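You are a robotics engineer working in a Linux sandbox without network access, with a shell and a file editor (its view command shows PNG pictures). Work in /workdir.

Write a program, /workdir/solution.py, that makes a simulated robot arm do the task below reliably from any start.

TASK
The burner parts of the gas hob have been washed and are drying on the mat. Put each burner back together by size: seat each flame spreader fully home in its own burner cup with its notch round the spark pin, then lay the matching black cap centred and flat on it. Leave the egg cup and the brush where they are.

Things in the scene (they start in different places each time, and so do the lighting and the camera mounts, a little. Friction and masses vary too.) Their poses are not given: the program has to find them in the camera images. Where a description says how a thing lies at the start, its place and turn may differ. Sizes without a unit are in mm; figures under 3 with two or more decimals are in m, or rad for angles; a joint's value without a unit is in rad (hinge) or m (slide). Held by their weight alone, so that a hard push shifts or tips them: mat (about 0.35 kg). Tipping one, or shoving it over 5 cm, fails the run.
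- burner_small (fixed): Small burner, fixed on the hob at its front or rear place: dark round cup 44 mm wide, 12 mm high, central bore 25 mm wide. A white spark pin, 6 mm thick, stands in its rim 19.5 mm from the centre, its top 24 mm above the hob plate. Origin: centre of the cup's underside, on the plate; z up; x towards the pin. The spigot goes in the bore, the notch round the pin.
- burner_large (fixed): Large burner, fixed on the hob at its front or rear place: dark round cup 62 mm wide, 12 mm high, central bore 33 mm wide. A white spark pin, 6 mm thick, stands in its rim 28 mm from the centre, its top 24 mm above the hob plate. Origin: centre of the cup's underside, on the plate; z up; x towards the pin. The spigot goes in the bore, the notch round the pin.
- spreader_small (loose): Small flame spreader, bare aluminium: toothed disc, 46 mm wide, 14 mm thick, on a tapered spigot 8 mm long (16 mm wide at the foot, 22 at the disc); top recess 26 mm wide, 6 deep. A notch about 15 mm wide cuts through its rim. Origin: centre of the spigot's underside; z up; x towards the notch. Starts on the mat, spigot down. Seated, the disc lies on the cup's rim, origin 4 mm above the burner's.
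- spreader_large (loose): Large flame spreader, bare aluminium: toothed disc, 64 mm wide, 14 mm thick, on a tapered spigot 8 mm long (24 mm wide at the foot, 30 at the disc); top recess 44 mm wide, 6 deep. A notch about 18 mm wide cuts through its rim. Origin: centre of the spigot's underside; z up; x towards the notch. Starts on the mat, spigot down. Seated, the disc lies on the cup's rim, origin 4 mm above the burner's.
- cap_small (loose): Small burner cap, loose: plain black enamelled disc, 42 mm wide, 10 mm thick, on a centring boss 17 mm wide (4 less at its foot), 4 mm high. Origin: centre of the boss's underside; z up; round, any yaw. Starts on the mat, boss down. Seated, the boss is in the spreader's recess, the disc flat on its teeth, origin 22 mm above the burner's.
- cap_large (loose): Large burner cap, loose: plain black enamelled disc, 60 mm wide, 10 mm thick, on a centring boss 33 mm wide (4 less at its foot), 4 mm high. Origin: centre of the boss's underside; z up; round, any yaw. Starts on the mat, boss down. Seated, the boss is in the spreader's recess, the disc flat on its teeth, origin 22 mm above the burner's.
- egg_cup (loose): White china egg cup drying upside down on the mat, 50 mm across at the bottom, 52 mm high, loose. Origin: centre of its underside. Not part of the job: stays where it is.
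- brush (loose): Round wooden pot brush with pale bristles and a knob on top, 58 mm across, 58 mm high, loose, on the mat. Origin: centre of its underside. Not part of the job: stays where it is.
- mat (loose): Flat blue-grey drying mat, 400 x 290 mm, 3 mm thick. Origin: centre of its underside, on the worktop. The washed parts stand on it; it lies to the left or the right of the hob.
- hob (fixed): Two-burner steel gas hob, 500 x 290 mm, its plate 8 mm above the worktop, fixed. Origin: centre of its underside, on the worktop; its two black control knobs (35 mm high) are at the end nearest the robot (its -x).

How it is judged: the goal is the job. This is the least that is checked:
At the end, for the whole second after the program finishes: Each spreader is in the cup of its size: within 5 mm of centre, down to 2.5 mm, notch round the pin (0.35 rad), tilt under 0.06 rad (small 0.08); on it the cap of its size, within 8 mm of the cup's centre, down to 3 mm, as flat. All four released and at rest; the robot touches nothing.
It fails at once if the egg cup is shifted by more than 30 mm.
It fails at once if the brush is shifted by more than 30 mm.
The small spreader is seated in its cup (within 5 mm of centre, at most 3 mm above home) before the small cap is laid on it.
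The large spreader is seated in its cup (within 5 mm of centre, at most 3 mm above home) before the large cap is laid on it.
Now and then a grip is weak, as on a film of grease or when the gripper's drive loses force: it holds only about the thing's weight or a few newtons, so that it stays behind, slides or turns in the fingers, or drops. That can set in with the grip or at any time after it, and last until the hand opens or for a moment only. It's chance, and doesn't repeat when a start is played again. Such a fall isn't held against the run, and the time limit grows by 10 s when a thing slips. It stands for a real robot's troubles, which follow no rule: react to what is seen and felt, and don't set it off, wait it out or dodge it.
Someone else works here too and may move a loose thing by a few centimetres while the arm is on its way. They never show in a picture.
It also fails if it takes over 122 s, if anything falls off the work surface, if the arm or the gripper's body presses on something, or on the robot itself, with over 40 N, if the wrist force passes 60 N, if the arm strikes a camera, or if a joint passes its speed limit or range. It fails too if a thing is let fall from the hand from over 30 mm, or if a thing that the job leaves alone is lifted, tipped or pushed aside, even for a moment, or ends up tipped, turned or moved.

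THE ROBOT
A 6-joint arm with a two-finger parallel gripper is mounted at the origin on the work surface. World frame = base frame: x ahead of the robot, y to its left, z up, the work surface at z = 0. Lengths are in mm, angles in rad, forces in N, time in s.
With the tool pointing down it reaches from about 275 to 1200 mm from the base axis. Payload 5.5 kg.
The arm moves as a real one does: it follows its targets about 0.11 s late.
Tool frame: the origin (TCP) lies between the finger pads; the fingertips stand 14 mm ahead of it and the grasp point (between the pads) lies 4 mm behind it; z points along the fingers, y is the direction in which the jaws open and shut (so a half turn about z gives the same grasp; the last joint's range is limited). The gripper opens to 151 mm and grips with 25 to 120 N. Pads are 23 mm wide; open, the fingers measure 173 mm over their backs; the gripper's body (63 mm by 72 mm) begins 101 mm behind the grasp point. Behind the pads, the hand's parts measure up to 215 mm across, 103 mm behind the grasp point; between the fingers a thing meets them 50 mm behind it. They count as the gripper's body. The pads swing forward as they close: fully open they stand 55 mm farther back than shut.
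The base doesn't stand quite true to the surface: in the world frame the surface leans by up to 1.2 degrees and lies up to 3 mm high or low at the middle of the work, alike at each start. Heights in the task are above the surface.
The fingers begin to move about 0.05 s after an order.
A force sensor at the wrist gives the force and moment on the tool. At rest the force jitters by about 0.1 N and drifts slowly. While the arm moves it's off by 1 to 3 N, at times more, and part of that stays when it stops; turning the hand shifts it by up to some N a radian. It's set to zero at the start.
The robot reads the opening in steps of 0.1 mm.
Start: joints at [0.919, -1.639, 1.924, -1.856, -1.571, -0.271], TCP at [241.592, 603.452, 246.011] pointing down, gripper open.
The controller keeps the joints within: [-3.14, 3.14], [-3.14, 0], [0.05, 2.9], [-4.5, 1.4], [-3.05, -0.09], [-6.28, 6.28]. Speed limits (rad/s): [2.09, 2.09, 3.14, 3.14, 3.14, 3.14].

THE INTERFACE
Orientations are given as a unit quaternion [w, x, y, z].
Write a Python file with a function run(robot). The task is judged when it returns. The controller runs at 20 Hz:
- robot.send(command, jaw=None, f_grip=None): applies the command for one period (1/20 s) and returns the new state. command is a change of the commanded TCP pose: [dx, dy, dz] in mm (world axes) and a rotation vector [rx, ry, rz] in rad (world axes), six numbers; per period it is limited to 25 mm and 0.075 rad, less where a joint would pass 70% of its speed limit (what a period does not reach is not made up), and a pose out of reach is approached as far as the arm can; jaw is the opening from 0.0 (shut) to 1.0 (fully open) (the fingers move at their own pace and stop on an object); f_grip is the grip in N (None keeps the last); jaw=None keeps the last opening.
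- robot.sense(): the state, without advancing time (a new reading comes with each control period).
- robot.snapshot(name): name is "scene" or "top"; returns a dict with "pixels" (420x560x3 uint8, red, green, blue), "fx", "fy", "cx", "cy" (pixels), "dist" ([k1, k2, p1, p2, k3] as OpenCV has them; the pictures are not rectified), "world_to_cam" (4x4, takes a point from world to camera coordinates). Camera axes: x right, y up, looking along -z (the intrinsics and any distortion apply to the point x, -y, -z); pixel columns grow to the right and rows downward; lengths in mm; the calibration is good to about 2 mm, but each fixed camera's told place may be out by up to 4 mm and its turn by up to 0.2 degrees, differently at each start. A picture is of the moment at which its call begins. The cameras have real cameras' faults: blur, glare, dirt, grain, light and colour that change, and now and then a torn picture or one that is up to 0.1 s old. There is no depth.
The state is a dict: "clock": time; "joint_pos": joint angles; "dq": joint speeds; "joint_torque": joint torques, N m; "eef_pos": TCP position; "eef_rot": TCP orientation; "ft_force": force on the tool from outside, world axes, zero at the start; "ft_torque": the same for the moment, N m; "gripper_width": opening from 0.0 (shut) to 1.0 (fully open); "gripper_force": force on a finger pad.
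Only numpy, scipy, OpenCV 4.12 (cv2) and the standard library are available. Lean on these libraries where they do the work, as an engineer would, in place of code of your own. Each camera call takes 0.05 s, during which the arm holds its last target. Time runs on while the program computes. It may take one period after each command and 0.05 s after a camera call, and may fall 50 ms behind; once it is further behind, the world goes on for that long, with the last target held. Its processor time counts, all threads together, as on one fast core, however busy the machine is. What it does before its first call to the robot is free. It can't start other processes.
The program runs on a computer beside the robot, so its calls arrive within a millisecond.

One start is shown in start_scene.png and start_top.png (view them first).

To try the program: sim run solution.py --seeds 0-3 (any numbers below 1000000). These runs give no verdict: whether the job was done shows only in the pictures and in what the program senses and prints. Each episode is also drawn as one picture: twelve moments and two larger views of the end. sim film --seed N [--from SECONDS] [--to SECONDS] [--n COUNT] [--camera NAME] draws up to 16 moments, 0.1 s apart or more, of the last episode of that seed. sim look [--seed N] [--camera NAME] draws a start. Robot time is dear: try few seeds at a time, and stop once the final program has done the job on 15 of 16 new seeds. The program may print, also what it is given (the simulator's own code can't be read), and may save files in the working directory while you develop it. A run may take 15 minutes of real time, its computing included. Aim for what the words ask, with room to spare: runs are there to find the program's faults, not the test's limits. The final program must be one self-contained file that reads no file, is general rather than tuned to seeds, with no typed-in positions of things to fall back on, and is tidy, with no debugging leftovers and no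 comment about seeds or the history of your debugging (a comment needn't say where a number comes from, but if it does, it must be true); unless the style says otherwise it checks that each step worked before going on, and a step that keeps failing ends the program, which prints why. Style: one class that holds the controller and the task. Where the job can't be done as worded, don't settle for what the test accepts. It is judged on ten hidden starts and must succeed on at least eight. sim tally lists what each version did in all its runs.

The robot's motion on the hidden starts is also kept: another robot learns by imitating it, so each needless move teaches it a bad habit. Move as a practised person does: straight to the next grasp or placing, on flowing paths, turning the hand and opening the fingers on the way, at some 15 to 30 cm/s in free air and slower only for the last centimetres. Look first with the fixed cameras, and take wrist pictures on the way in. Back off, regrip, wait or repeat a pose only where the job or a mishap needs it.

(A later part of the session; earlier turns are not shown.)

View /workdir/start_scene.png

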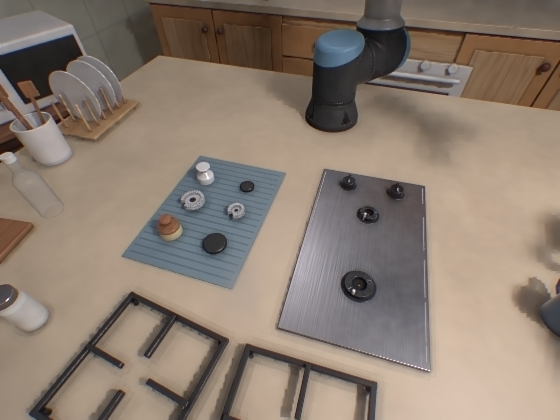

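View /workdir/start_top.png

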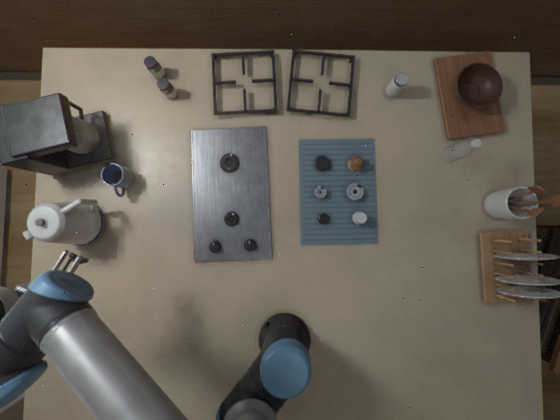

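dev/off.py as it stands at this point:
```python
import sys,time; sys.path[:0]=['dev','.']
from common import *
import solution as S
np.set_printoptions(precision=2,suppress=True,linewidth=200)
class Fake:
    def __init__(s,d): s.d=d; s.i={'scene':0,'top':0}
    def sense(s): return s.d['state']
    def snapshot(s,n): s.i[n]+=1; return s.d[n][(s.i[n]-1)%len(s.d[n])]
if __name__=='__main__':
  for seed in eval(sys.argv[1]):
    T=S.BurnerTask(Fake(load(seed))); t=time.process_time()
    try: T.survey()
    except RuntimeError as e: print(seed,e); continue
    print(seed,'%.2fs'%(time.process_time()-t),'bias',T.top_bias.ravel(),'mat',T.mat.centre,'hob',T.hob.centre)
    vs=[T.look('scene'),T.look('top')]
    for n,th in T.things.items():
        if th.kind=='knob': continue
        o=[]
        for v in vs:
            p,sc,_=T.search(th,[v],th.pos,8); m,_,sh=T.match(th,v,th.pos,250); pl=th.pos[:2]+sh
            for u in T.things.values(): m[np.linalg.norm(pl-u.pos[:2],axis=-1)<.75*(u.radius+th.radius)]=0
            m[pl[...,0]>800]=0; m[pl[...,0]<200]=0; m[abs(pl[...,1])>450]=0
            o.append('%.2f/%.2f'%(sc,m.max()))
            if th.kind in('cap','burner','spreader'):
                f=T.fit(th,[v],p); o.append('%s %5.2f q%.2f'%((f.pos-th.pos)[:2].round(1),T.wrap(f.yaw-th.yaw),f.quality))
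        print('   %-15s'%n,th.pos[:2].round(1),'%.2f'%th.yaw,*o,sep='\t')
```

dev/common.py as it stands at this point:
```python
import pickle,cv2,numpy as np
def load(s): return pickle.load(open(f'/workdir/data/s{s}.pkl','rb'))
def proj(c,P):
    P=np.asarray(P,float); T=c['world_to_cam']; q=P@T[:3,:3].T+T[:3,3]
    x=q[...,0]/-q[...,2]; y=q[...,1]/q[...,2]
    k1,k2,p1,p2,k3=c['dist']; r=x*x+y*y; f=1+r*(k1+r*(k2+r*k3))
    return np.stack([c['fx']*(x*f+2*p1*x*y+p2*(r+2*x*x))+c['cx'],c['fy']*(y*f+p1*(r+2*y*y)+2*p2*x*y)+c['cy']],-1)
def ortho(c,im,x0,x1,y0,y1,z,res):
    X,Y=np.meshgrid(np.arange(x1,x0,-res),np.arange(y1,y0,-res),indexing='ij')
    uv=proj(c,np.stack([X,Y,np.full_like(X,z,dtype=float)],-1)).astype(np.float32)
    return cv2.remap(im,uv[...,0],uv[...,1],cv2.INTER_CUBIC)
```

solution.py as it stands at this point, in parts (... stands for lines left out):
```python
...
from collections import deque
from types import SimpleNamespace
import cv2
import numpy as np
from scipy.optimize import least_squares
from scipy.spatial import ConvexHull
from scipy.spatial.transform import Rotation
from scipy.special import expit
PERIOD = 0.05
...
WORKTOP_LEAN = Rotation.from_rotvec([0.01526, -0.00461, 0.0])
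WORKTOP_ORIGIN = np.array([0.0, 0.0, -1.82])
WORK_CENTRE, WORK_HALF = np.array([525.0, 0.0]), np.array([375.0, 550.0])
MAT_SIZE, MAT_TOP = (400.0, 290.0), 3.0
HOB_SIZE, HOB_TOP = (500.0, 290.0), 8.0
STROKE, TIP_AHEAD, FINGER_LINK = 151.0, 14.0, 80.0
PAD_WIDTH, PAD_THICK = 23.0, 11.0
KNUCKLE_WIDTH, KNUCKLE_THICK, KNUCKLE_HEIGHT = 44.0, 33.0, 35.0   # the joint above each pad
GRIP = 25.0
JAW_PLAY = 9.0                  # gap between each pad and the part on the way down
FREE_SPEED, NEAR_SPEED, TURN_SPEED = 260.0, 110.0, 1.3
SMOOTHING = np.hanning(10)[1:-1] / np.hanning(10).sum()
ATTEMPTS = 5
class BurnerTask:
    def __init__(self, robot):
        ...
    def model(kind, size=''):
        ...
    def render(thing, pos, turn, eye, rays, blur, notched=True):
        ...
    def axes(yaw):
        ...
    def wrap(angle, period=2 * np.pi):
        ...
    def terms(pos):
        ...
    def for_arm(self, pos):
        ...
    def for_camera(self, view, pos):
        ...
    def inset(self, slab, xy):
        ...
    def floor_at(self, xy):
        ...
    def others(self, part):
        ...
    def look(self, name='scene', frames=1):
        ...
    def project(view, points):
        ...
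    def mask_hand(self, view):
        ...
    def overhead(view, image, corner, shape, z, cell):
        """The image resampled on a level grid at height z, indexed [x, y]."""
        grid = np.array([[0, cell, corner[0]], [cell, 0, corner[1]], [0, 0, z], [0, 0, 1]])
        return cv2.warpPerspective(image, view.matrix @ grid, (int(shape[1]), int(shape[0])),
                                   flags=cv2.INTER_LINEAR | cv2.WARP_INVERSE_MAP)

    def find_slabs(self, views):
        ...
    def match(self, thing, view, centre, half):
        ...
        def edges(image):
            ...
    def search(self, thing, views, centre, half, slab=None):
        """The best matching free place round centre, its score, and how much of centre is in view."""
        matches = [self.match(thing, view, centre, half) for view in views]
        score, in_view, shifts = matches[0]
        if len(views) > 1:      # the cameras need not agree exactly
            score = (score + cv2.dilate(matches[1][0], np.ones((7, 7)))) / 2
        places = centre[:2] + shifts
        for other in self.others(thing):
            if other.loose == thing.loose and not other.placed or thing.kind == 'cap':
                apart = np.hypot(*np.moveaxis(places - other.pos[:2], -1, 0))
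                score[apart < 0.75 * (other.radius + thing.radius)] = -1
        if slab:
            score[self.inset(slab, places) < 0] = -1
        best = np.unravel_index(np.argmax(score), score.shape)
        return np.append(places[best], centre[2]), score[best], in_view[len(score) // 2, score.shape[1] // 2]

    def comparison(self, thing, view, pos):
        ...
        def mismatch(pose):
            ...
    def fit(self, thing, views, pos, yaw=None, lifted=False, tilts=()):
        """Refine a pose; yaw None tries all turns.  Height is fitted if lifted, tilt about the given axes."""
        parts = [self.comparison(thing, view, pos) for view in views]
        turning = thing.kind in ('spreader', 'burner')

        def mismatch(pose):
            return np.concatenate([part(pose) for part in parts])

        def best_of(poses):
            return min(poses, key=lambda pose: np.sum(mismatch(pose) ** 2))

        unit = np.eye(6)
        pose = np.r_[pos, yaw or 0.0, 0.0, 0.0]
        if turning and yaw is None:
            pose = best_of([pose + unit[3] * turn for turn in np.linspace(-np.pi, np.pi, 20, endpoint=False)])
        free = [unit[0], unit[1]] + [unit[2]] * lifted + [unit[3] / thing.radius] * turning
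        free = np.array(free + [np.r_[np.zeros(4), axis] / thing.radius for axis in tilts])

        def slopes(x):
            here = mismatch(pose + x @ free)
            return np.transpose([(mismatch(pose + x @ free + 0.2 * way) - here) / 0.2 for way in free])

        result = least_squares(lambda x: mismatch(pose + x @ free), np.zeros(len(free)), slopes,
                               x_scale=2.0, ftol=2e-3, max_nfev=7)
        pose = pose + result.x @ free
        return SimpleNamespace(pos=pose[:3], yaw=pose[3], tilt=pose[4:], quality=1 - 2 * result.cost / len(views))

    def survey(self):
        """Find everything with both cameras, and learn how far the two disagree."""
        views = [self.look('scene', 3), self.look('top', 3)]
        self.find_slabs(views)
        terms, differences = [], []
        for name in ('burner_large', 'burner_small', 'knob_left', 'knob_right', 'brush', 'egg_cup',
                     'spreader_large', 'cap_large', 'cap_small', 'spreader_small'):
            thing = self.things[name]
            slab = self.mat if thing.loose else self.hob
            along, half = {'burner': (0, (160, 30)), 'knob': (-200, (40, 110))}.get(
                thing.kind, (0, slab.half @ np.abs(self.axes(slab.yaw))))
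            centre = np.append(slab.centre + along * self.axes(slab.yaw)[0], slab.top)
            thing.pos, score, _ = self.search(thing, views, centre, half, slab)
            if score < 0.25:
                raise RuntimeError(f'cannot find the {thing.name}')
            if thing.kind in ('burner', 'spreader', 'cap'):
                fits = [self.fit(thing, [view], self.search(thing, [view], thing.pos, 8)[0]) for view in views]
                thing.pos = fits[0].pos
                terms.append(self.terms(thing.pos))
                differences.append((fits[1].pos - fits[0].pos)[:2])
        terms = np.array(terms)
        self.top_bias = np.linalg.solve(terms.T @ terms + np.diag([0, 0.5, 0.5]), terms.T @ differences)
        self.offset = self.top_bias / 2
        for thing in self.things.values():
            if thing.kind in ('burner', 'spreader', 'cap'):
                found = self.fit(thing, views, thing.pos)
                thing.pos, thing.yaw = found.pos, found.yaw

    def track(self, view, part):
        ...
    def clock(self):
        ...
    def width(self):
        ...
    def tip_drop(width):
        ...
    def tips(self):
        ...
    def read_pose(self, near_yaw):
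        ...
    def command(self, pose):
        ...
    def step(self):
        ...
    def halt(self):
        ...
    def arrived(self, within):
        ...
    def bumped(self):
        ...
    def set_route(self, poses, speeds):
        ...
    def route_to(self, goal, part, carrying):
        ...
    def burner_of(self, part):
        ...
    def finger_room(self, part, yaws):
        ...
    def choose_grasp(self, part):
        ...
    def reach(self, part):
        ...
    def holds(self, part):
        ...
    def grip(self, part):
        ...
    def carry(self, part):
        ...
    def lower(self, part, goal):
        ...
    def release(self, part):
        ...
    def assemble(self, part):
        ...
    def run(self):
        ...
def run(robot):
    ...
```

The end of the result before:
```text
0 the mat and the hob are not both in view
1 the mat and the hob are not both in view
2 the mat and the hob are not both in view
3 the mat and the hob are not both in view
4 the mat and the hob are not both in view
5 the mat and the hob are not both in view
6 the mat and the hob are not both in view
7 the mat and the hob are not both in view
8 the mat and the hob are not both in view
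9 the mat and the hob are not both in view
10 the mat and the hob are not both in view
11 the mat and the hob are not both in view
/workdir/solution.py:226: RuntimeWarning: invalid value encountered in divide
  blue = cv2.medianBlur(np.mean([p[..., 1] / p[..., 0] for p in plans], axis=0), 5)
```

```bash
cd /workdir; sed -i 's/flags=cv2.INTER_LINEAR | cv2.WARP_INVERSE_MAP)/flags=cv2.INTER_LINEAR | cv2.WARP_INVERSE_MAP, borderMode=cv2.BORDER_REPLICATE)/' solution.py; OMP_NUM_THREADS=1 python3 dev/off.py "range(12)"
```

```text
0 0.70s bias [ 1.69  1.72 -0.69 -0.9   0.59 -0.85] mat [ 529.01 -133.7 ] hob [480. 224.]
   burner_large   	[594.3 216.5]	0.35	0.89/0.32	[0.2 0. ] -0.02 q0.66	0.76/0.27	[-0.3 -0.2]  0.02 q0.65
   spreader_large 	[517.5 -48.5]	1.59	0.76/0.26	[ 0.2 -0.2] -0.02 q0.64	0.72/0.25	[-0.5  0.3]  0.02 q0.60
   cap_large      	[ 454.6 -118.5]	0.00	0.88/0.28	[0.1 0.3]  0.00 q0.69	0.83/0.35	[0.7 0.2]  0.00 q0.61
   burner_small   	[383.3 228.9]	0.33	0.76/0.32	[-0.3 -0.1] -0.00 q0.56	0.79/0.25	[ 0.4 -0.2]  0.02 q0.73
   spreader_small 	[ 561.3 -140.9]	-1.52	0.70/0.30	[ 0.3 -0.3]  0.01 q0.60	0.67/0.23	[-0.7  1. ]  0.01 q0.62
   cap_small      	[617.  -67.2]	0.00	0.83/0.43	[ 0.2 -0. ]  0.00 q0.66	0.83/0.44	[ 0.9 -1.2]  0.00 q0.60
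   egg_cup        	[ 415.  -203.7]	0.00	0.80/0.40	0.86/0.35
   brush          	[ 635.  -203.7]	0.00	0.89/0.32	0.93/0.35
1 0.82s bias [-7.    2.73  0.59  0.2   0.19 -0.05] mat [523.19 225.72] hob [ 506.52 -223.42]
   burner_large   	[ 417.5 -230. ]	-0.31	0.89/0.35	[-0. -0.]  0.00 q0.88	0.84/0.18	[-0.  0.] -0.01 q0.63
   spreader_large 	[653.2 276.3]	-3.04	0.66/0.21	[-0.1  0.1] -0.73 q0.47	0.72/0.19	[0.3 0. ] -0.01 q0.68
   cap_large      	[433.7 289.3]	0.00	0.88/0.27	[0. 0.]  0.00 q0.76	0.87/0.41	[-0.7  0.6]  0.00 q0.67
   burner_small   	[ 626.  -218.6]	-0.14	0.88/0.32	[ 0.1 -0.1]  0.01 q0.78	0.81/0.27	[-0.1  0. ] -0.01 q0.70
   spreader_small 	[422.9 181.2]	-2.30	0.67/0.21	[-0.5  0. ]  0.00 q0.63	0.65/0.18	[ 0.2 -0.1]  0.01 q0.55
   cap_small      	[519.5 152.3]	0.00	0.88/0.37	[0. 0.]  0.00 q0.76	0.87/0.58	[ 0.1 -0.1]  0.00 q0.69
   egg_cup        	[555.2 285.7]	0.00	0.80/0.33	0.80/0.27
   brush          	[607.2 127.7]	0.00	0.89/0.26	0.90/0.23
2 0.72s bias [ 4.26 -0.98 -0.14  0.97  0.14 -0.06] mat [ 510. -258.] hob [597.66  85.55]
   burner_large   	[492.5  90.6]	0.68	0.86/0.30	[-0.  -0.1]  0.01 q0.56	0.74/0.17	[0.2 0.5]  0.30 q0.19
   spreader_large 	[ 641.7 -305.6]	-2.71	0.66/0.20	[-0.1 -0.3]  0.04 q0.67	0.73/0.23	[0.2 0.4]  0.01 q0.55
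   cap_large      	[ 418.  -194.5]	0.00	0.90/0.34	[ 0.1 -0. ]  0.00 q0.77	0.75/0.34	[-0.3  0.7]  0.00 q0.20
   burner_small   	[702.4  80.1]	-0.10	0.87/0.20	[ 0.  -0.1] -0.00 q0.76	0.71/0.18	[-0.   0.7] -0.01 q0.24
   spreader_small 	[ 483.3 -299.8]	2.79	0.65/0.40	[-0.  -0.4]  0.00 q0.74	0.66/0.27	[-0.  1.] -0.03 q0.50
   cap_small      	[ 530.  -156.6]	0.00	0.89/0.46	[0. 0.]  0.00 q0.79	0.72/0.36	[-0.3 -1.4]  0.00 q0.25
   egg_cup        	[ 404. -328.]	0.00	0.84/0.41	0.83/0.31
   brush          	[ 614. -186.]	0.00	0.90/0.30	0.88/0.34
3 0.69s bias [-0.98 -2.87  0.16 -0.08  0.31  0.53] mat [551.53 211.23] hob [ 492. -200.]
   burner_large   	[ 608.  -196.6]	-0.20	0.89/0.28	[-0.1  0.1] -0.01 q0.76	0.83/0.22	[ 0.5 -0. ] -0.01 q0.56
   spreader_large 	[646.5 177.2]	-1.87	0.69/0.19	[-0.  0.] -0.01 q0.51	0.75/0.17	[-0.1 -0.1]  0.02 q0.65
   cap_large      	[636.5 305.4]	0.00	0.90/0.34	[-0.  -0.1]  0.00 q0.70	0.86/0.40	[0.1 0.5]  0.00 q0.74
   burner_small   	[ 398.2 -198.8]	-0.05	0.81/0.40	[ 0.1 -0. ]  0.01 q0.71	0.82/0.20	[-0.1 -0. ]  0.00 q0.62
   spreader_small 	[380.6 199.7]	-1.24	0.38/0.17	[-0.1 -0.1]  0.02 q0.63	0.64/0.20	[0.2 0. ] -0.01 q0.56
   cap_small      	[550.  259.2]	0.00	0.87/0.56	[ 0.1 -0. ]  0.00 q0.76	0.88/0.51	[-0.   0.5]  0.00 q0.76
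   egg_cup        	[553.5 149.2]	0.00	0.66/0.31	0.76/0.28
   brush          	[449.5 271.2]	0.00	0.80/0.29	0.86/0.23
4 0.77s bias [ 3.15  1.46 -2.02 -0.98  0.09 -2.52] mat [ 461.32 -270.31] hob [533.72 216.41]
   burner_large   	[437.3 221.5]	0.46	0.83/0.41	[-0.1  0.2]  0.35 q0.53	0.84/0.33	[ 0.2 -0.5] -0.01 q0.69
   spreader_large 	[ 595.6 -193.2]	0.21	0.72/0.23	[ 0.4 -0.1]  0.06 q0.57	0.71/0.20	[-0.6  0.4] -0.09 q0.59
   cap_large      	[ 571.5 -338.5]	0.00	0.89/0.34	[0.  0.1]  0.00 q0.78	0.85/0.35	[-1.1 -0.3]  0.00 q0.68
   burner_small   	[648.2 210.9]	-0.09	0.87/0.37	[0. 0.] -0.01 q0.69	0.84/0.32	[-0.1 -0.5]  0.04 q0.67
   spreader_small 	[ 364.8 -242.8]	0.57	0.72/0.37	[-0.6 -0.4]  0.04 q0.68	0.66/0.22	[0.3 0.5] -0.04 q0.63
   cap_small      	[ 508.1 -286.1]	0.00	0.90/0.44	[-0. -0.]  0.00 q0.84	0.84/0.45	[ 0.5 -0.2]  0.00 q0.71
   egg_cup        	[ 347.3 -328.3]	0.00	0.74/0.44	0.85/0.29
   brush          	[ 449.3 -338.3]	0.00	0.86/0.27	0.94/0.24
5 0.72s bias [-0.6   1.46 -0.61 -0.79  1.04 -1.55] mat [478.41 173.31] hob [ 574.53 -181.01]
   burner_large   	[ 687.  -185.2]	-0.13	0.83/0.26	[ 0.2 -0. ]  0.00 q0.58	0.81/0.29	[-1.1  0. ]  0.06 q0.64
   spreader_large 	[488.1 120.9]	2.95	0.73/0.26	[-0.2  0. ]  0.20 q0.63	0.73/0.22	[ 0.4 -0.2]  0.00 q0.66
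   cap_large      	[576.3  85.1]	0.00	0.86/0.41	[ 0.1 -0. ]  0.00 q0.66	0.88/0.46	[-0.4 -0.6]  0.00 q0.70
   burner_small   	[ 476.5 -180.1]	-0.09	0.84/0.38	[ 0.1 -0.2]  0.02 q0.66	0.79/0.33	[0.2 0.7] -0.03 q0.53
   spreader_small 	[489.  292.6]	-3.14	0.51/0.26	[-0.2 -0. ] -0.00 q0.61	0.41/0.17	[ 0.4 -0.1] -0.01 q0.60
   cap_small      	[399.8 261.5]	0.00	0.88/0.58	[-0.4  0. ]  0.00 q0.70	0.90/0.54	[-0.5  0.2]  0.00 q0.77
   egg_cup        	[362.4 123.3]	0.00	0.81/0.54	0.83/0.38
   brush          	[586.4 221.3]	0.00	0.84/0.40	0.85/0.32
6 0.72s bias [ 0.67  1.35 -0.18 -0.52  0.66 -1.24] mat [530.8 259.6] hob [ 501.62 -282.85]
   burner_large   	[ 615.1 -279.6]	0.36	0.89/0.29	[ 0.1 -0. ]  0.01 q0.73	0.74/0.19	[-0.3  0.1] -0.02 q0.24
   spreader_large 	[449.2 251.9]	-1.90	0.70/0.23	[-0. -0.]  0.01 q0.67	0.68/0.20	[0.1 0.1]  0.01 q0.43
   cap_large      	[544.8 217.6]	0.00	0.89/0.37	[ 0.1 -0. ]  0.00 q0.70	0.75/0.28	[-0.1  0.1]  0.00 q0.20
   burner_small   	[ 405.2 -289.6]	0.57	0.77/0.29	[ 0.1 -0.3]  0.02 q0.67	0.78/0.18	[-0.4 -0.1] -0.05 q0.40
   spreader_small 	[445.2 136.8]	-0.53	0.69/0.20	[ 0.1 -0. ]  0.01 q0.65	0.63/0.20	[-0.5  0. ]  0.16 q0.39
   cap_small      	[506.  338.7]	0.00	0.83/0.53	[0.1 0.1]  0.00 q0.72	0.82/0.39	[ 0.3 -0.1]  0.00 q0.31
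   egg_cup        	[640.8 227.6]	0.00	0.73/0.39	0.79/0.37
   brush          	[604.8 355.6]	0.00	0.72/0.26	0.88/0.31
7 0.76s bias [ 0.27 -2.57 -1.19  0.54 -0.76 -0.84] mat [518.34 144.56] hob [ 495.83 -239.41]
   burner_large   	[ 608.7 -241.9]	0.47	0.88/0.30	[-0.  0.] -0.25 q0.67	0.84/0.36	[-0.   0.1] -0.02 q0.58
   spreader_large 	[617.  188.5]	-1.67	0.73/0.19	[ 0.1 -0.1]  0.00 q0.61	0.73/0.20	[-0.2  0.2]  0.00 q0.65
   cap_large      	[431.5 129.9]	0.00	0.87/0.35	[0. 0.]  0.00 q0.71	0.87/0.45	[-0.1 -0.4]  0.00 q0.64
   burner_small   	[ 398.3 -234.9]	-0.24	0.84/0.36	[-0.  -0.1]  0.01 q0.82	0.82/0.31	[0.1 0.2] -0.02 q0.58
   spreader_small 	[366.5 254.3]	2.53	0.53/0.20	[-0.1  0.1] -0.01 q0.61	0.67/0.22	[ 0.3 -0.1]  0.10 q0.59
   cap_small      	[505.2 179.6]	0.00	0.84/0.47	[ 0.1 -0.1]  0.00 q0.75	0.89/0.54	[-1.1  0. ]  0.00 q0.67
   egg_cup        	[600.3  70.6]	0.00	0.74/0.30	0.84/0.29
   brush          	[508.3  80.6]	0.00	0.81/0.28	0.89/0.24
8 0.79s bias [-5.58 -0.93  1.05 -1.1  -0.72  0.43] mat [ 561.07 -223.41] hob [490.51 265.11]
   burner_large   	[610.2 268.2]	-0.14	0.90/0.24	[-0. -0.]  0.15 q0.69	0.85/0.26	[0.2 0.2]  0.01 q0.65
   spreader_large 	[ 463.7 -103.7]	1.45	0.75/0.23	[0.2 0.1] -0.06 q0.70	0.70/0.17	[-0.1  0.2]  0.04 q0.59
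   cap_large      	[ 593.3 -175.1]	0.00	0.90/0.29	[-0.  -0.1]  0.00 q0.80	0.81/0.30	[1.6 0.9]  0.00 q0.59
   burner_small   	[401.1 260.7]	-0.23	0.86/0.27	[ 0.1 -0. ]  0.01 q0.71	0.85/0.18	[-0.4 -0.2] -0.01 q0.69
   spreader_small 	[ 502.9 -209.5]	1.46	0.74/0.24	[ 0.1 -0.2]  0.07 q0.62	0.68/0.20	[-0.1  0.4] -0.02 q0.63
   cap_small      	[ 677.7 -172.5]	0.00	0.88/0.48	[-0.  -0.1]  0.00 q0.72	0.75/0.39	[ 0.3 -1.6]  0.00 q0.56
   egg_cup        	[ 657.1 -309.4]	0.00	0.79/0.38	0.83/0.30
   brush          	[ 549.1 -289.4]	0.00	0.88/0.27	0.92/0.25
9 0.74s bias [ 4.91  1.25 -0.1  -0.74  0.52 -0.07] mat [ 457.22 -271.2 ] hob [542.  72.]
   burner_large   	[653.3  69.2]	0.02	0.89/0.26	[-0.  -0.1] -0.01 q0.73	0.74/0.19	[0.  0.1]  0.04 q0.23
   spreader_large 	[ 591.4 -305.9]	-0.10	0.69/0.25	[ 0.1 -0.5]  0.04 q0.63	0.71/0.23	[0.2 0.7] -0.04 q0.43
   cap_large      	[ 430.3 -338.6]	0.00	0.90/0.39	[-0.   0.1]  0.00 q0.80	0.70/0.29	[ 0.9 -0.9]  0.00 q0.19
   burner_small   	[443.3  66.7]	-0.12	0.88/0.27	[-0.  -0.1]  0.00 q0.71	0.75/0.19	[0.  0.4]  0.03 q0.29
   spreader_small 	[ 331.4 -340.3]	2.56	0.65/0.32	[0.4 0.3] -0.00 q0.71	0.66/0.28	[-0.3 -0. ] -0.06 q0.51
   cap_small      	[ 572.  -182.5]	0.00	0.90/0.49	[-0.1  0.1]  0.00 q0.79	0.72/0.41	[-1.7 -2. ]  0.00 q0.19
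   egg_cup        	[ 453.2 -213.2]	0.00	0.84/0.41	0.80/0.32
   brush          	[ 361.2 -201.2]	0.00	0.89/0.33	0.87/0.35
10 0.86s bias [-3.69 -0.27  0.47  1.14 -0.15 -0.63] mat [ 487.24 -200.61] hob [498.28 204.5 ]
   burner_large   	[406.7 207.9]	-0.38	0.81/0.29	[0.  0.2] -0.01 q0.66	0.86/0.25	[ 0.  -0.2]  0.02 q0.64
   spreader_large 	[ 622.6 -159.7]	-2.58	0.71/0.24	[0.1 0.1]  0.00 q0.62	0.74/0.20	[-0.2 -0.1] -0.01 q0.66
   cap_large      	[ 371.8 -314. ]	0.00	0.88/0.28	[0.1 0.2]  0.00 q0.78	0.82/0.38	[-0.8 -0.1]  0.00 q0.61
   burner_small   	[616.4 198.7]	0.06	0.88/0.33	[ 0.1 -0. ]  0.00 q0.67	0.81/0.24	[-0.1  0.1] -0.01 q0.59
   spreader_small 	[ 601.1 -268.4]	-2.09	0.69/0.37	[-0.1 -0.2]  0.02 q0.68	0.71/0.17	[-0.4  0.4]  0.01 q0.69
   cap_small      	[ 501.8 -169.4]	0.00	0.90/0.44	[0.1 0. ]  0.00 q0.81	0.83/0.49	[ 0.5 -0.2]  0.00 q0.62
   egg_cup        	[ 491.2 -272.6]	0.00	0.81/0.38	0.82/0.25
   brush          	[ 381.2 -150.6]	0.00	0.84/0.31	0.94/0.24
11 0.62s bias [-4.71  3.35 -0.38 -0.3   0.91 -0.35] mat [503.15 193.35] hob [ 552.19 -163.91]
   burner_large   	[ 460.8 -161.6]	-0.10	0.91/0.35	[ 0.2 -0.1]  0.01 q0.83	0.84/0.43	[0.1 0.2] -0.00 q0.70
   spreader_large 	[380.3 298.4]	-0.03	0.69/0.18	[ 0.1 -0.1]  0.01 q0.63	0.73/0.20	[-0.   0.1] -0.03 q0.72
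   cap_large      	[501.8 235.3]	0.00	0.88/0.38	[0.  0.1]  0.00 q0.75	0.84/0.38	[-0.2 -0.5]  0.00 q0.62
   burner_small   	[ 670.6 -171.1]	-0.27	0.89/0.39	[0.1 0.1] -0.02 q0.82	0.82/0.38	[-0.3 -0.1]  0.02 q0.71
   spreader_small 	[471.4 106.6]	-3.20	0.70/0.29	[-0.4 -0.1] -0.05 q0.63	0.67/0.19	[0.5 0.1]  0.00 q0.68
   cap_small      	[655.2 204.6]	0.00	0.79/0.40	[-0.  -0.1]  0.00 q0.63	0.81/0.50	[-0.3 -0.2]  0.00 q0.59
   egg_cup        	[387.1 135.4]	0.00	0.79/0.51	0.82/0.27
   brush          	[603.1 117.4]	0.00	0.84/0.40	0.84/0.34
```

```bash
cd /workdir; python3 - <<'E'
s=open('solution.py').read()
s=s.replace("""            pose = best_of([pose + unit[3] * turn for turn in np.linspace(-np.pi, np.pi, 20, endpoint=False)])
""","""            turns = np.linspace(-np.pi, np.pi, 24 if thing.notch else 54, endpoint=False)
            pose = best_of([pose + unit[3] * turn for turn in turns])
""")
s=s.replace("""                fits = [self.fit(thing, [view], self.search(thing, [view], thing.pos, 8)[0]) for view in views]
                thing.pos = fits[0].pos
                terms.append(self.terms(thing.pos))
                differences.append((fits[1].pos - fits[0].pos)[:2])
""","""                thing.pos, from_top = (self.search(thing, [view], thing.pos, 10)[0] for view in views)
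                terms.append(self.terms(thing.pos))
                differences.append((from_top - thing.pos)[:2])
""")
s=s.replace("""                found = self.fit(thing, views, thing.pos)
                thing.pos, thing.yaw = found.pos, found.yaw

    def track""","""                both = self.fit(thing, views, thing.pos)
                thing.pos, thing.yaw = self.fit(thing, views[:1], both.pos, both.yaw).pos, both.yaw

    def track""")
s=s.replace("""        return np.append(places[best], centre[2]), score[best], in_view""","""        peak = np.maximum(score - 0.9 * score[best], 0) * (np.abs(places - places[best]).max(axis=2) < 5) + 1e-12
        place = np.tensordot(peak, places) / peak.sum()
        return np.append(place, centre[2]), score[best], in_view""")
open('solution.py','w').write(s)
E
cat > dev/rec.py <<'E'
import pickle, numpy as np, types, traceback, time
S=types.ModuleType('S'); exec(compile(open('/workdir/solution.py').read(),'solution.py','exec'),S.__dict__)
class Rec:
    def __init__(s,r): s.r=r; s.log=[]
    def sense(s): x=s.r.sense(); s.log.append(('sense',x)); return x
    def send(s,c,jaw=None,f_grip=None): x=s.r.send(c,jaw=jaw,f_grip=f_grip); s.log.append(('send',x,np.array(c),jaw)); return x
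    def snapshot(s,n): x=s.r.snapshot(n); s.log.append(('snap',x,n)); return x
def run(robot):
    np.set_printoptions(precision=2,suppress=True)
    R=Rec(robot)
    try: S.run(R)
    except Exception: print(traceback.format_exc())
    for i in range(2): robot.send(np.zeros(6))
    end=[robot.snapshot('scene') for i in range(3)]
    k='%d'%abs(end[0]['world_to_cam'][0,3]*1000)
    pickle.dump((R.log,end),open('/workdir/data/r_%s.pkl'%k,'wb')); print('KEY',k)
E
cat > dev/go.sh <<'E'
cd /workdir; sim run ${2:-dev/rec.py} --seeds $1 > /tmp/o.txt 2>&1; grep -v KEY /tmp/o.txt
python3 - <<'P'
import re,os
t=open('/tmp/o.txt').read()
for s,k in re.findall(r'seed (\d+): .*?KEY (\d+)',t,re.S): os.rename(f'data/r_{k}.pkl',f'data/r{s}.pkl')
P
E
OMP_NUM_THREADS=1 python3 dev/off.py "range(12)" | grep -E "bias|burner" | cut -c1-75; bash dev/go.sh 0-2
```

```text
0 0.69s bias [ 0.52  1.1  -0.28 -0.93  1.77  0.74] mat [ 529.01 -133.7 ] ho
   burner_large   	[594.5 216.7]	0.34	0.88/0.32	[ 0.  -0.1] -0.01 q0.66	0.7
   burner_small   	[383.1 228.9]	0.34	0.76/0.32	[-0.1 -0. ] -0.01 q0.56	0.7
1 0.72s bias [-8.13  3.32  0.82  0.07 -0.44  0.22] mat [523.19 225.72] hob 
   burner_large   	[ 417.6 -230. ]	-0.31	0.89/0.35	[-0.  0.] -0.00 q0.88	0.
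   burner_small   	[ 626.  -218.7]	-0.13	0.88/0.32	[-0. -0.]  0.01 q0.78	0.
2 0.79s bias [ 3.54 -1.63  0.61  1.33  0.83 -0.07] mat [ 510. -258.] hob [5
   burner_large   	[492.3  90.3]	0.44	0.86/0.30	[-0.  0.]  0.00 q0.71	0.74/
   burner_small   	[702.4  80. ]	-0.10	0.86/0.20	[0. 0.] -0.00 q0.76	0.71/0
3 0.78s bias [-0.95 -2.52  0.08  0.27 -0.3   0.22] mat [551.53 211.23] hob 
   burner_large   	[ 608.  -196.5]	-0.20	0.89/0.28	[0.  0.1] -0.01 q0.76	0.
   burner_small   	[ 398.3 -198.9]	-0.04	0.81/0.40	[-0.   0.1] -0.00 q0.71	
4 0.82s bias [ 2.88  0.94 -2.48 -1.64  1.2  -1.58] mat [ 461.32 -270.31] ho
   burner_large   	[437.1 221.6]	0.46	0.83/0.41	[ 0. -0.]  0.00 q0.61	0.85/
   burner_small   	[648.2 210.9]	-0.09	0.87/0.37	[0. 0.] -0.01 q0.69	0.84/0
5 0.73s bias [-1.44  1.57 -0.66 -1.09  0.7  -2.07] mat [478.41 173.31] hob 
   burner_large   	[ 687.1 -185.2]	-0.13	0.83/0.26	[ 0.1 -0. ] -0.00 q0.58	
   burner_small   	[ 476.4 -180.4]	-0.08	0.84/0.37	[0.1 0. ]  0.01 q0.66	0.
6 0.60s bias [ 0.62  1.91 -0.2  -0.49  0.36 -1.34] mat [530.8 259.6] hob [ 
   burner_large   	[ 615.2 -279.7]	0.36	0.89/0.29	[0.  0.1]  0.01 q0.73	0.7
   burner_small   	[ 405.1 -289.8]	0.58	0.77/0.29	[ 0.1 -0.1]  0.01 q0.67	0
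7 0.67s bias [ 0.09 -2.71 -0.64  1.12 -1.45 -1.65] mat [518.34 144.56] hob 
   burner_large   	[ 608.8 -241.9]	0.47	0.88/0.30	[-0. -0.]  0.01 q0.81	0.8
   burner_small   	[ 398.3 -235. ]	-0.23	0.84/0.36	[-0.  0.]  0.00 q0.82	0.
8 0.60s bias [-6.11 -0.81  0.49 -1.12  0.26  0.73] mat [ 561.07 -223.41] ho
   burner_large   	[610.1 268.1]	-0.18	0.90/0.24	[-0.  0.] -0.02 q0.74	0.85
   burner_small   	[401.2 260.6]	-0.22	0.86/0.27	[0. 0.]  0.01 q0.71	0.84/0
9 0.58s bias [ 4.86  1.13 -0.02 -0.83  1.93  0.49] mat [ 457.22 -271.2 ] ho
   burner_large   	[653.3  69.1]	0.02	0.89/0.26	[-0. -0.] -0.01 q0.73	0.74/
   burner_small   	[443.2  66.6]	-0.12	0.88/0.27	[-0. -0.]  0.00 q0.71	0.75
10 0.55s bias [-4.29 -1.17  0.74  1.82  0.77  0.23] mat [ 487.24 -200.61] h
   burner_large   	[406.7 208. ]	-0.38	0.81/0.26	[-0. -0.] -0.00 q0.66	0.85
   burner_small   	[616.4 198.6]	0.06	0.88/0.33	[ 0. -0.]  0.00 q0.67	0.81/
11 0.78s bias [-5.18  3.99 -1.15  0.45  0.07 -0.4 ] mat [503.15 193.35] hob
   burner_large   	[ 460.9 -161.7]	-0.10	0.91/0.35	[0. 0.]  0.01 q0.83	0.85
   burner_small   	[ 670.7 -171.1]	-0.28	0.89/0.39	[0. 0.] -0.00 q0.82	0.82
seed 0: ran (26.56 s, 0.31 s of it while the program computed)
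  peaks (forces smoothed over 0.04 s; joint_speed as a share of its limit): {'wrist_N': 8.66, 'joint_speed': 0.52}
  printed:
    hover spreader large [ 1.75 -0.49  0.  ] 0.041 0.52
    seat 0.71 [-1.1  0.   6. ] 15
    hover spreader small [-2.41  0.4   0.  ] 0.058 0.47
    seat 0.68 [-0.8 -0.3  4.7] 15
    hover cap large [ 0.49 -0.17  0.  ] 0.0 0.38
    seat 0.66 [-1.4 -0.5  5.8] 13
    hover cap small [0.2 0.6 0. ] 0.0 0.55
    seat 0.66 [ 0.  -0.4  3. ] 13
seed 1: ran (10.32 s, 0.32 s of it while the program computed)
  peaks (forces smoothed over 0.04 s; joint_speed as a share of its limit): {'wrist_N': 6.62, 'joint_speed': 0.58}
  printed:
    hover spreader large [3.96 4.73 0.  ] -0.032 0.69
    seat 0.69 [-0.9  1.   6.5] 15
    Stopped: 7.9 spreader small: the hand bumped into something
seed 2: ran (30.19 s, 0.39 s of it while the program computed)
  peaks (forces smoothed over 0.04 s; joint_speed as a share of its limit): {'wrist_N': 8.58, 'joint_speed': 0.54}
  printed:
    hover spreader large [-2.57 -0.07  0.  ] 0.021 0.56
    seat 0.94 [-0.  -0.1  2.2] 14
    hover spreader small [-1.61  0.64  0.  ] 0.004 0.45
    seat 0.74 [-0.7 -0.4  5. ] 15
    hover cap large [0.53 0.5  0.  ] 0.0 0.52
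    seat 0.65 [-0.8 -0.1  5.5] 13
    hover cap small [ 0.46 -0.01  0.  ] 0.0 0.29
    seat 0.65 [-1.3 -0.5  3. ] 13
seed 0 drawn, picture: /workdir/pics/film_16_0.png
seed 1 drawn, picture: /workdir/pics/film_16_1.png
seed 2 drawn, picture: /workdir/pics/film_16_2.png
3 run
```

View /workdir/pics/film_16_0.png

```bash
cd /workdir; cat > dev/tr.py <<'E'
import sys; sys.path[:0]=['dev','.']
from common import *
import solution as S
np.set_printoptions(precision=1,suppress=True,linewidth=200)
log,end=pickle.load(open(f'data/r{sys.argv[1]}.pkl','rb')); a,b=float(sys.argv[2]),float(sys.argv[3]); t=0; pp=None
for l in log:
    if l[0]=='snap':
        if a<=t<=b: print('   snap',l[2])
        continue
    s=l[1]; t0=t; t=s['clock']; p=S.WORKTOP_LEAN.inv().apply(s['eef_pos']-S.WORKTOP_ORIGIN); w=s['gripper_width']*151
    if a<=t<=b and l[0]=='send': print('%.2f'%t,p,'tip %.1f'%(p[2]-S.BurnerTask.tip_drop(w)),'v %3.0f'%(np.linalg.norm(p-pp)/(t-t0)),'cmd',l[2][:3],'%.3f'%l[2][5],'w %.1f/%.0f gf %.1f'%(w,l[3]*151,s['gripper_force']),'F',s['ft_force'])
    pp=p
E
python3 dev/tr.py 1 3.5 8.2
```

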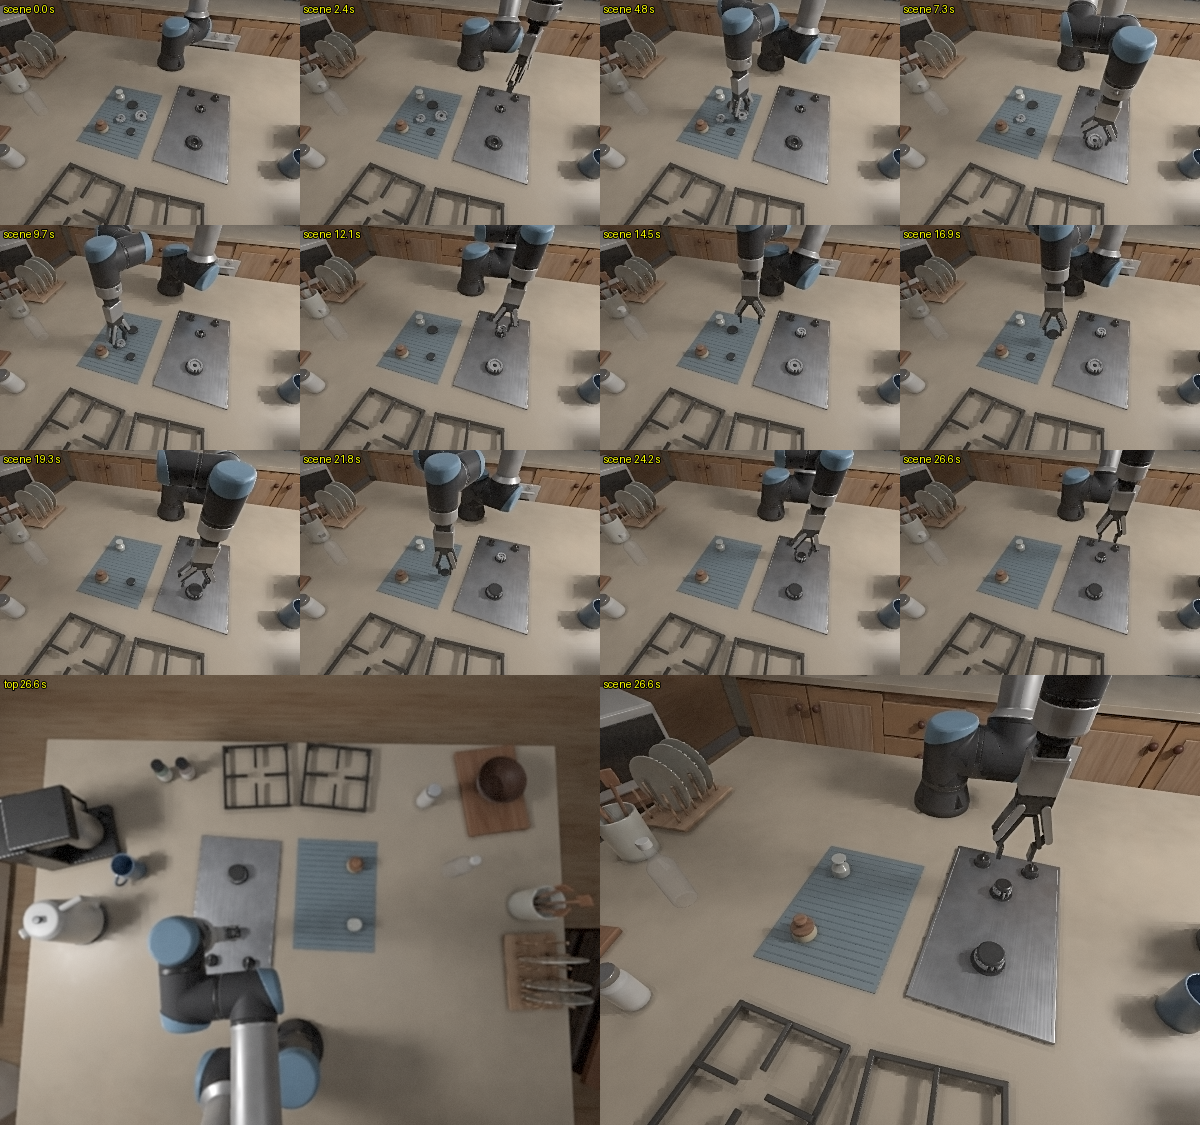

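```text
3.52 [649.7 278.1  23.8] tip 21.4 v  56 cmd [ 0.  0. -1.] 0.000 w 82.0/82 gf 0.0 F [-1.8 -0.3 -0.7]
3.57 [649.7 278.1  22. ] tip 19.6 v  37 cmd [ 0.   0.  -0.4] 0.000 w 82.0/82 gf 0.0 F [-1.3 -0.4 -1.3]
3.62 [649.7 278.2  20.9] tip 18.5 v  22 cmd [ 0.   0.  -0.1] 0.000 w 82.0/0 gf 0.0 F [-0.8 -0.3 -0.8]
3.67 [649.8 278.1  20.3] tip 16.1 v  11 cmd [0. 0. 0.] 0.000 w 75.7/0 gf 0.0 F [-1.2 -0.2 -0.7]
3.72 [649.8 278.2  20.1] tip 13.9 v   4 cmd [0. 0. 0.] 0.000 w 67.6/0 gf 0.8 F [-1.2 -0.3 -0. ]
3.77 [650.2 278.2  20.4] tip 13.2 v   9 cmd [0. 0. 0.] 0.000 w 63.7/0 gf 25.9 F [-1.7 -0.1  5. ]
3.82 [650.2 278.2  20.4] tip 13.3 v   1 cmd [0. 0. 0.] 0.000 w 63.7/0 gf 25.9 F [-1.9 -0.7  4.5]
3.87 [650.2 278.2  20.4] tip 13.3 v   0 cmd [-0.  -0.   0.2] 0.000 w 63.7/0 gf 25.9 F [-2.  -0.4  4. ]
3.92 [650.2 278.2  20.5] tip 13.3 v   2 cmd [-0.  -0.   0.9] 0.000 w 63.7/0 gf 26.4 F [-1.  -0.2  1.4]
3.97 [649.9 278.1  20.8] tip 13.6 v   8 cmd [-0.1 -0.2  2.3] 0.001 w 63.7/0 gf 27.0 F [-1.1 -0.1 -2.2]
4.02 [649.7 277.9  21.9] tip 14.7 v  23 cmd [-0.3 -0.6  4.5] 0.003 w 63.7/0 gf 27.0 F [-1.4  0.  -2.5]
4.07 [649.4 277.6  24.6] tip 17.4 v  54 cmd [-0.5 -1.2  7. ] 0.006 w 63.7/0 gf 27.0 F [-0.8  0.6 -2.6]
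4.12 [648.9 277.   29.3] tip 22.2 v  96 cmd [-0.9 -1.9  9.3] 0.010 w 63.7/0 gf 27.1 F [-0.5 -0.1 -2.4]
4.17 [648.3 275.8  36.3] tip 29.1 v 142 cmd [-1.3 -2.9 10.6] 0.015 w 63.7/0 gf 27.1 F [-1.2  0.3 -2.6]
4.22 [647.5 273.8  45.2] tip 38.1 v 183 cmd [-1.9 -4.2 10.4] 0.022 w 63.7/0 gf 27.1 F [-0.6 -0.1 -1.7]
4.27 [646.4 270.9  55.2] tip 48.0 v 208 cmd [-2.7 -5.9  8.7] 0.031 w 63.7/0 gf 27.1 F [ 0.3  0.4 -0.5]
4.32 [644.6 266.6  64.9] tip 57.7 v 216 cmd [-3.6 -7.8  6.4] 0.042 w 63.7/0 gf 27.0 F [ 0.5  0.6 -0.1]
4.37 [642.1 260.6  73.3] tip 66.2 v 213 cmd [-4.5 -9.6  4. ] 0.051 w 63.7/0 gf 27.0 F [0.7 0.7 2.7]
4.42 [638.5 252.8  79.7] tip 72.5 v 213 cmd [ -5.1 -10.9   2.2] 0.059 w 63.7/0 gf 27.0 F [0.2 0.5 1.4]
4.47 [634.3 243.5  84.2] tip 77.0 v 224 cmd [ -5.4 -11.6   1.1] 0.062 w 63.7/0 gf 27.0 F [0.  1.1 0.4]
4.52 [629.3 232.9  86.9] tip 79.7 v 239 cmd [ -5.5 -11.8   0.5] 0.063 w 63.7/0 gf 27.0 F [0.7 0.9 0.8]
4.57 [624.  221.7  88.4] tip 81.3 v 251 cmd [ -5.5 -11.8   0.2] 0.064 w 63.7/0 gf 27.0 F [0.8 0.  0.2]
4.62 [618.5 210.1  89.3] tip 82.1 v 257 cmd [ -5.5 -11.8  -0. ] 0.064 w 63.7/0 gf 27.0 F [ 0.5  0.2 -0.1]
4.67 [613.  198.4  89.8] tip 82.6 v 259 cmd [ -5.5 -11.8  -0.2] 0.064 w 63.7/0 gf 27.0 F [ 0.9 -0.7 -1.4]
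4.72 [607.5 186.6  90. ] tip 82.8 v 260 cmd [ -5.5 -11.8  -0.2] 0.064 w 63.7/0 gf 27.0 F [ 0.8 -0.5 -0.5]
4.77 [601.9 174.9  90.1] tip 82.9 v 260 cmd [ -5.5 -11.8  -0.2] 0.064 w 63.7/0 gf 27.0 F [ 0.8 -0.1 -0.7]
4.82 [596.4 163.1  90.1] tip 83.0 v 260 cmd [ -5.5 -11.8  -0.2] 0.064 w 63.7/0 gf 27.0 F [ 0.2  0.5 -1.1]
4.87 [590.9 151.3  90.1] tip 83.0 v 260 cmd [ -5.5 -11.8  -0.2] 0.064 w 63.7/0 gf 27.0 F [ 0.9  1.1 -0.8]
4.92 [585.4 139.5  90.2] tip 83.0 v 260 cmd [ -5.5 -11.8  -0.2] 0.064 w 63.7/0 gf 27.0 F [ 0.2  1.1 -1.3]
4.97 [579.9 127.7  90.1] tip 83.0 v 260 cmd [ -5.5 -11.8  -0.2] 0.064 w 63.7/0 gf 27.0 F [ 0.3 -0.6 -0.3]
5.02 [574.4 116.   90.1] tip 83.0 v 260 cmd [ -5.5 -11.8  -0.2] 0.064 w 63.7/0 gf 27.0 F [0.4 0.1 0.4]
5.07 [568.9 104.2  90.1] tip 83.0 v 260 cmd [ -5.5 -11.8  -0.2] 0.064 w 63.7/0 gf 27.0 F [ 0.1  0.8 -0.6]
5.12 [563.4  92.4  90.1] tip 82.9 v 260 cmd [ -5.5 -11.8  -0.3] 0.064 w 63.7/0 gf 27.0 F [ 0.9  1.  -0.7]
5.17 [557.9  80.6  90.1] tip 82.9 v 260 cmd [ -5.5 -11.8  -0.5] 0.064 w 63.7/0 gf 27.0 F [ 0.8  0.9 -0.3]
5.22 [552.4  68.9  89.9] tip 82.7 v 260 cmd [ -5.5 -11.7  -0.8] 0.064 w 63.7/0 gf 27.0 F [ 1.1  2.4 -1. ]
5.27 [546.9  57.1  89.5] tip 82.3 v 260 cmd [ -5.5 -11.7  -1. ] 0.063 w 63.7/0 gf 27.0 F [ 1.6  2.  -1.7]
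5.32 [541.5  45.3  88.9] tip 81.7 v 260 cmd [ -5.5 -11.7  -1.3] 0.063 w 63.7/0 gf 27.0 F [0.3 1.7 0. ]
5.37 [536.   33.6  88.1] tip 80.9 v 260 cmd [ -5.5 -11.7  -1.4] 0.063 w 63.7/0 gf 27.0 F [ 0.8  1.8 -0.9]
5.42 [530.5  21.9  87.1] tip 79.9 v 260 cmd [ -5.5 -11.7  -1.4] 0.063 w 63.7/0 gf 27.0 F [ 1.1  2.  -2. ]
5.47 [525.   10.2  85.9] tip 78.8 v 260 cmd [ -5.5 -11.7  -1.4] 0.063 w 63.7/0 gf 27.0 F [ 0.9  2.6 -0.7]
5.52 [519.5  -1.6  84.7] tip 77.6 v 260 cmd [ -5.5 -11.7  -1.4] 0.063 w 63.7/0 gf 27.0 F [1.  2.9 0.5]
5.57 [514.  -13.3  83.5] tip 76.4 v 260 cmd [ -5.5 -11.7  -1.4] 0.063 w 63.7/0 gf 27.0 F [3.5 3.6 0.3]
5.62 [508.6 -25.   82.3] tip 75.1 v 260 cmd [ -5.5 -11.7  -1.4] 0.063 w 63.7/0 gf 27.0 F [ 0.7  4.1 -0.9]
5.67 [503.1 -36.7  81.1] tip 73.9 v 260 cmd [ -5.5 -11.7  -1.4] 0.063 w 63.7/0 gf 27.0 F [ 1.5  2.6 -1.1]
5.72 [497.6 -48.5  79.8] tip 72.7 v 260 cmd [ -5.5 -11.7  -1.4] 0.063 w 63.7/0 gf 27.0 F [ 0.1  3.6 -2.1]
5.77 [492.1 -60.2  78.6] tip 71.5 v 260 cmd [ -5.5 -11.7  -1.4] 0.063 w 63.7/0 gf 27.0 F [ 0.9  4.3 -1.1]
5.82 [486.7 -71.9  77.4] tip 70.2 v 260 cmd [ -5.5 -11.7  -1.4] 0.063 w 63.7/0 gf 27.0 F [ 0.1  4.  -1.6]
5.87 [481.2 -83.6  76.2] tip 69.0 v 260 cmd [ -5.5 -11.7  -1.4] 0.063 w 63.7/0 gf 27.0 F [ 1.2  4.  -0.6]
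5.92 [475.8 -95.4  75. ] tip 67.8 v 260 cmd [ -5.5 -11.7  -1.4] 0.063 w 63.7/0 gf 27.0 F [-0.3  4.8 -1.5]
5.97 [ 470.3 -107.1   73.8] tip 66.6 v 260 cmd [ -5.5 -11.7  -1.4] 0.063 w 63.7/0 gf 27.0 F [-1.   3.9 -1.4]
6.02 [ 464.8 -118.8   72.5] tip 65.3 v 260 cmd [ -5.5 -11.7  -1.4] 0.063 w 63.7/0 gf 27.0 F [ 0.3  5.4 -0.7]
6.07 [ 459.3 -130.5   71.3] tip 64.1 v 260 cmd [ -5.5 -11.7  -1.4] 0.063 w 63.7/0 gf 27.0 F [1.  3.4 0.8]
6.12 [ 453.8 -142.2   70.1] tip 62.9 v 260 cmd [ -5.5 -11.7  -1.4] 0.063 w 63.7/0 gf 27.0 F [ 0.5  5.6 -0.6]
6.17 [ 448.4 -153.9   68.8] tip 61.7 v 260 cmd [ -5.5 -11.7  -1.4] 0.063 w 63.7/0 gf 27.0 F [ 0.6  4.4 -0.7]
6.22 [ 442.9 -165.6   67.6] tip 60.4 v 260 cmd [ -5.5 -11.7  -1.4] 0.063 w 63.7/0 gf 27.0 F [-0.3  6.   0.8]
6.27 [ 437.4 -177.3   66.4] tip 59.2 v 259 cmd [ -5.3 -11.3  -1.5] 0.061 w 63.7/0 gf 27.0 F [-0.3  4.9  0.3]
6.32 [ 432.1 -188.8   65.1] tip 58.0 v 255 cmd [ -4.7 -10.1  -1.8] 0.055 w 63.7/0 gf 27.0 F [-1.2  4.5 -1.5]
6.37 [ 427.  -199.7   63.7] tip 56.6 v 241 cmd [-3.8 -8.1 -2.2] 0.044 w 63.7/0 gf 27.0 F [-1.6  4.4 -1.5]
6.42 [ 422.5 -209.3   62. ] tip 54.8 v 214 cmd [-2.6 -5.5 -2.6] 0.030 w 63.7/0 gf 27.0 F [-1.2  4.2  0.3]
6.47 [ 418.9 -217.    60. ] tip 52.8 v 175 cmd [-1.4 -3.1 -2.9] 0.017 w 63.7/0 gf 27.0 F [-1.6  3.2 -1. ]
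6.52 [ 416.4 -222.4   57.5] tip 50.3 v 130 cmd [-0.6 -1.2 -2.8] 0.007 w 63.7/0 gf 27.0 F [-1.8  3.  -0.5]
6.57 [ 414.7 -225.7   54.8] tip 47.6 v  91 cmd [-0.1 -0.2 -2.3] 0.001 w 63.7/0 gf 27.0 F [-1.8  4.3 -0.7]
6.62 [ 413.8 -227.4   52.2] tip 45.0 v  64 cmd [ 0.   0.  -1.5] 0.000 w 63.7/0 gf 27.0 F [-1.4  4.6 -1.4]
6.67 [ 413.4 -228.    50.1] tip 42.9 v  46 cmd [ 0.   0.  -0.8] 0.000 w 63.7/0 gf 27.0 F [-1.4  4.6 -0.6]
6.72 [ 413.2 -228.3   48.6] tip 41.4 v  30 cmd [ 0.   0.  -0.3] 0.000 w 63.7/0 gf 27.0 F [-1.4  4.4 -0.9]
6.77 [ 413.2 -228.3   47.7] tip 40.5 v  19 cmd [ 0.   0.  -0.1] 0.000 w 63.7/0 gf 27.0 F [-1.   4.9 -0.8]
6.82 [ 413.2 -228.4   47.3] tip 40.1 v   9 cmd [0. 0. 0.] 0.000 w 63.7/0 gf 27.0 F [-0.9  5.2 -1.1]
6.87 [ 413.2 -228.4   47.1] tip 39.9 v   3 cmd [0. 0. 0.] 0.000 w 63.7/0 gf 27.0 F [-0.8  5.3 -0.8]
   snap scene
6.97 [ 413.1 -228.6   47. ] tip 39.8 v   2 cmd [-1.8 -2.1 -0.5] 0.014 w 63.7/0 gf 27.0 F [-0.4  6.  -0.1]
7.02 [ 412.5 -229.4   46.8] tip 39.6 v  21 cmd [-1.  -1.1 -1. ] 0.008 w 63.7/0 gf 27.0 F [-0.6  5.3 -0.3]
7.07 [ 411.5 -230.5   46.2] tip 39.1 v  32 cmd [-0.5 -0.6 -1.5] 0.004 w 63.7/0 gf 27.0 F [-0.8  4.6 -0.4]
7.12 [ 410.7 -231.5   45.2] tip 38.1 v  33 cmd [-0.3 -0.3 -2. ] 0.002 w 63.7/0 gf 27.0 F [-1.8  5.5  0.1]
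7.17 [ 410.1 -232.2   43.7] tip 36.5 v  35 cmd [-0.2 -0.2 -2.5] 0.001 w 63.7/0 gf 27.0 F [-1.5  5.3 -0.5]
7.22 [ 409.8 -232.6   41.7] tip 34.5 v  43 cmd [-0.1 -0.1 -2.5] 0.001 w 63.7/0 gf 27.0 F [-1.1  5.3 -0.7]
7.27 [ 409.5 -232.8   39.4] tip 32.2 v  46 cmd [-0.  -0.  -2.4] 0.000 w 63.7/0 gf 27.0 F [-1.1  4.5 -0.7]
7.32 [ 409.4 -232.9   37. ] tip 29.9 v  47 cmd [-0.  -0.  -1.7] 0.000 w 63.7/0 gf 27.0 F [-1.4  4.6 -0.7]
7.37 [ 409.3 -233.    34.9] tip 27.7 v  43 cmd [-0.   0.  -1.2] 0.000 w 63.7/0 gf 27.0 F [-1.6  4.9 -0.6]
7.42 [ 409.2 -233.    33.3] tip 26.1 v  33 cmd [-0.   0.  -0.8] 0.000 w 63.7/0 gf 27.0 F [-1.3  4.9 -1.1]
7.47 [ 409.2 -233.    32. ] tip 24.8 v  25 cmd [-0.   0.  -0.6] 0.000 w 63.7/0 gf 27.0 F [-1.   4.9 -0.5]
7.52 [ 409.1 -233.    31.1] tip 23.9 v  18 cmd [-0.   0.  -0.4] 0.000 w 63.7/0 gf 27.0 F [-1.4  5.1 -0.6]
7.57 [ 409.1 -233.    30.5] tip 23.3 v  13 cmd [-0.   0.  -0.3] 0.000 w 63.7/0 gf 27.0 F [-1.5  5.1 -0.8]
7.62 [ 409.2 -233.1   30.1] tip 22.9 v   9 cmd [ 0.   0.  -0.2] 0.000 w 63.7/0 gf 27.0 F [-1.4  5.3 -0.9]
7.67 [ 409.2 -233.1   29.8] tip 22.6 v   5 cmd [ 0.   0.  -0.2] 0.000 w 63.7/0 gf 27.5 F [-2.   6.   5.6]
7.72 [ 409.3 -233.2   29.7] tip 22.6 v   4 cmd [-0. -0.  0.] 0.000 w 63.7/82 gf 27.6 F [-2.1  6.7  8.9]
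7.77 [ 409.3 -233.2   29.5] tip 23.8 v   4 cmd [0. 0. 0.] 0.000 w 70.0/82 gf 0.0 F [-1.1  5.1  0.5]
7.82 [ 409.2 -233.2   29.4] tip 25.8 v   3 cmd [-0.  -0.   0.2] 0.000 w 77.9/82 gf 0.0 F [-1.2  5.1  0.6]
7.87 [ 409.2 -233.1   29.4] tip 27.0 v   1 cmd [-0.  -0.   0.8] 0.000 w 81.9/82 gf 0.0 F [-1.1  5.1  0.1]
7.92 [ 409.2 -233.1   29.8] tip 27.4 v   7 cmd [-0.  -0.   0.3] 0.000 w 82.0/82 gf 0.0 F [-1.3  5.   0.3]
7.97 [ 409.2 -233.1   30.2] tip 27.9 v  10 cmd [-0.  -0.   1.2] 0.000 w 82.0/82 gf 0.0 F [-0.7  5.   0.1]
8.02 [ 409.2 -233.1   31. ] tip 28.6 v  15 cmd [-0.  -0.   2.8] 0.000 w 82.0/82 gf 0.0 F [-1.   5.2 -0.1]
8.07 [ 409.1 -233.    32.7] tip 30.3 v  33 cmd [-0.  -0.1  5. ] 0.000 w 82.0/82 gf 0.0 F [-1.6  5.9 -1.2]
8.12 [ 409.  -232.9   35.8] tip 33.5 v  64 cmd [-0.  -0.1  7.2] 0.000 w 82.0/82 gf 0.0 F [-1.   5.4 -1.3]
8.17 [ 409.  -232.9   40.9] tip 38.5 v 102 cmd [-0.  -0.1  8.8] 0.000 w 82.0/82 gf 0.0 F [-0.8  4.9 -1.6]
```

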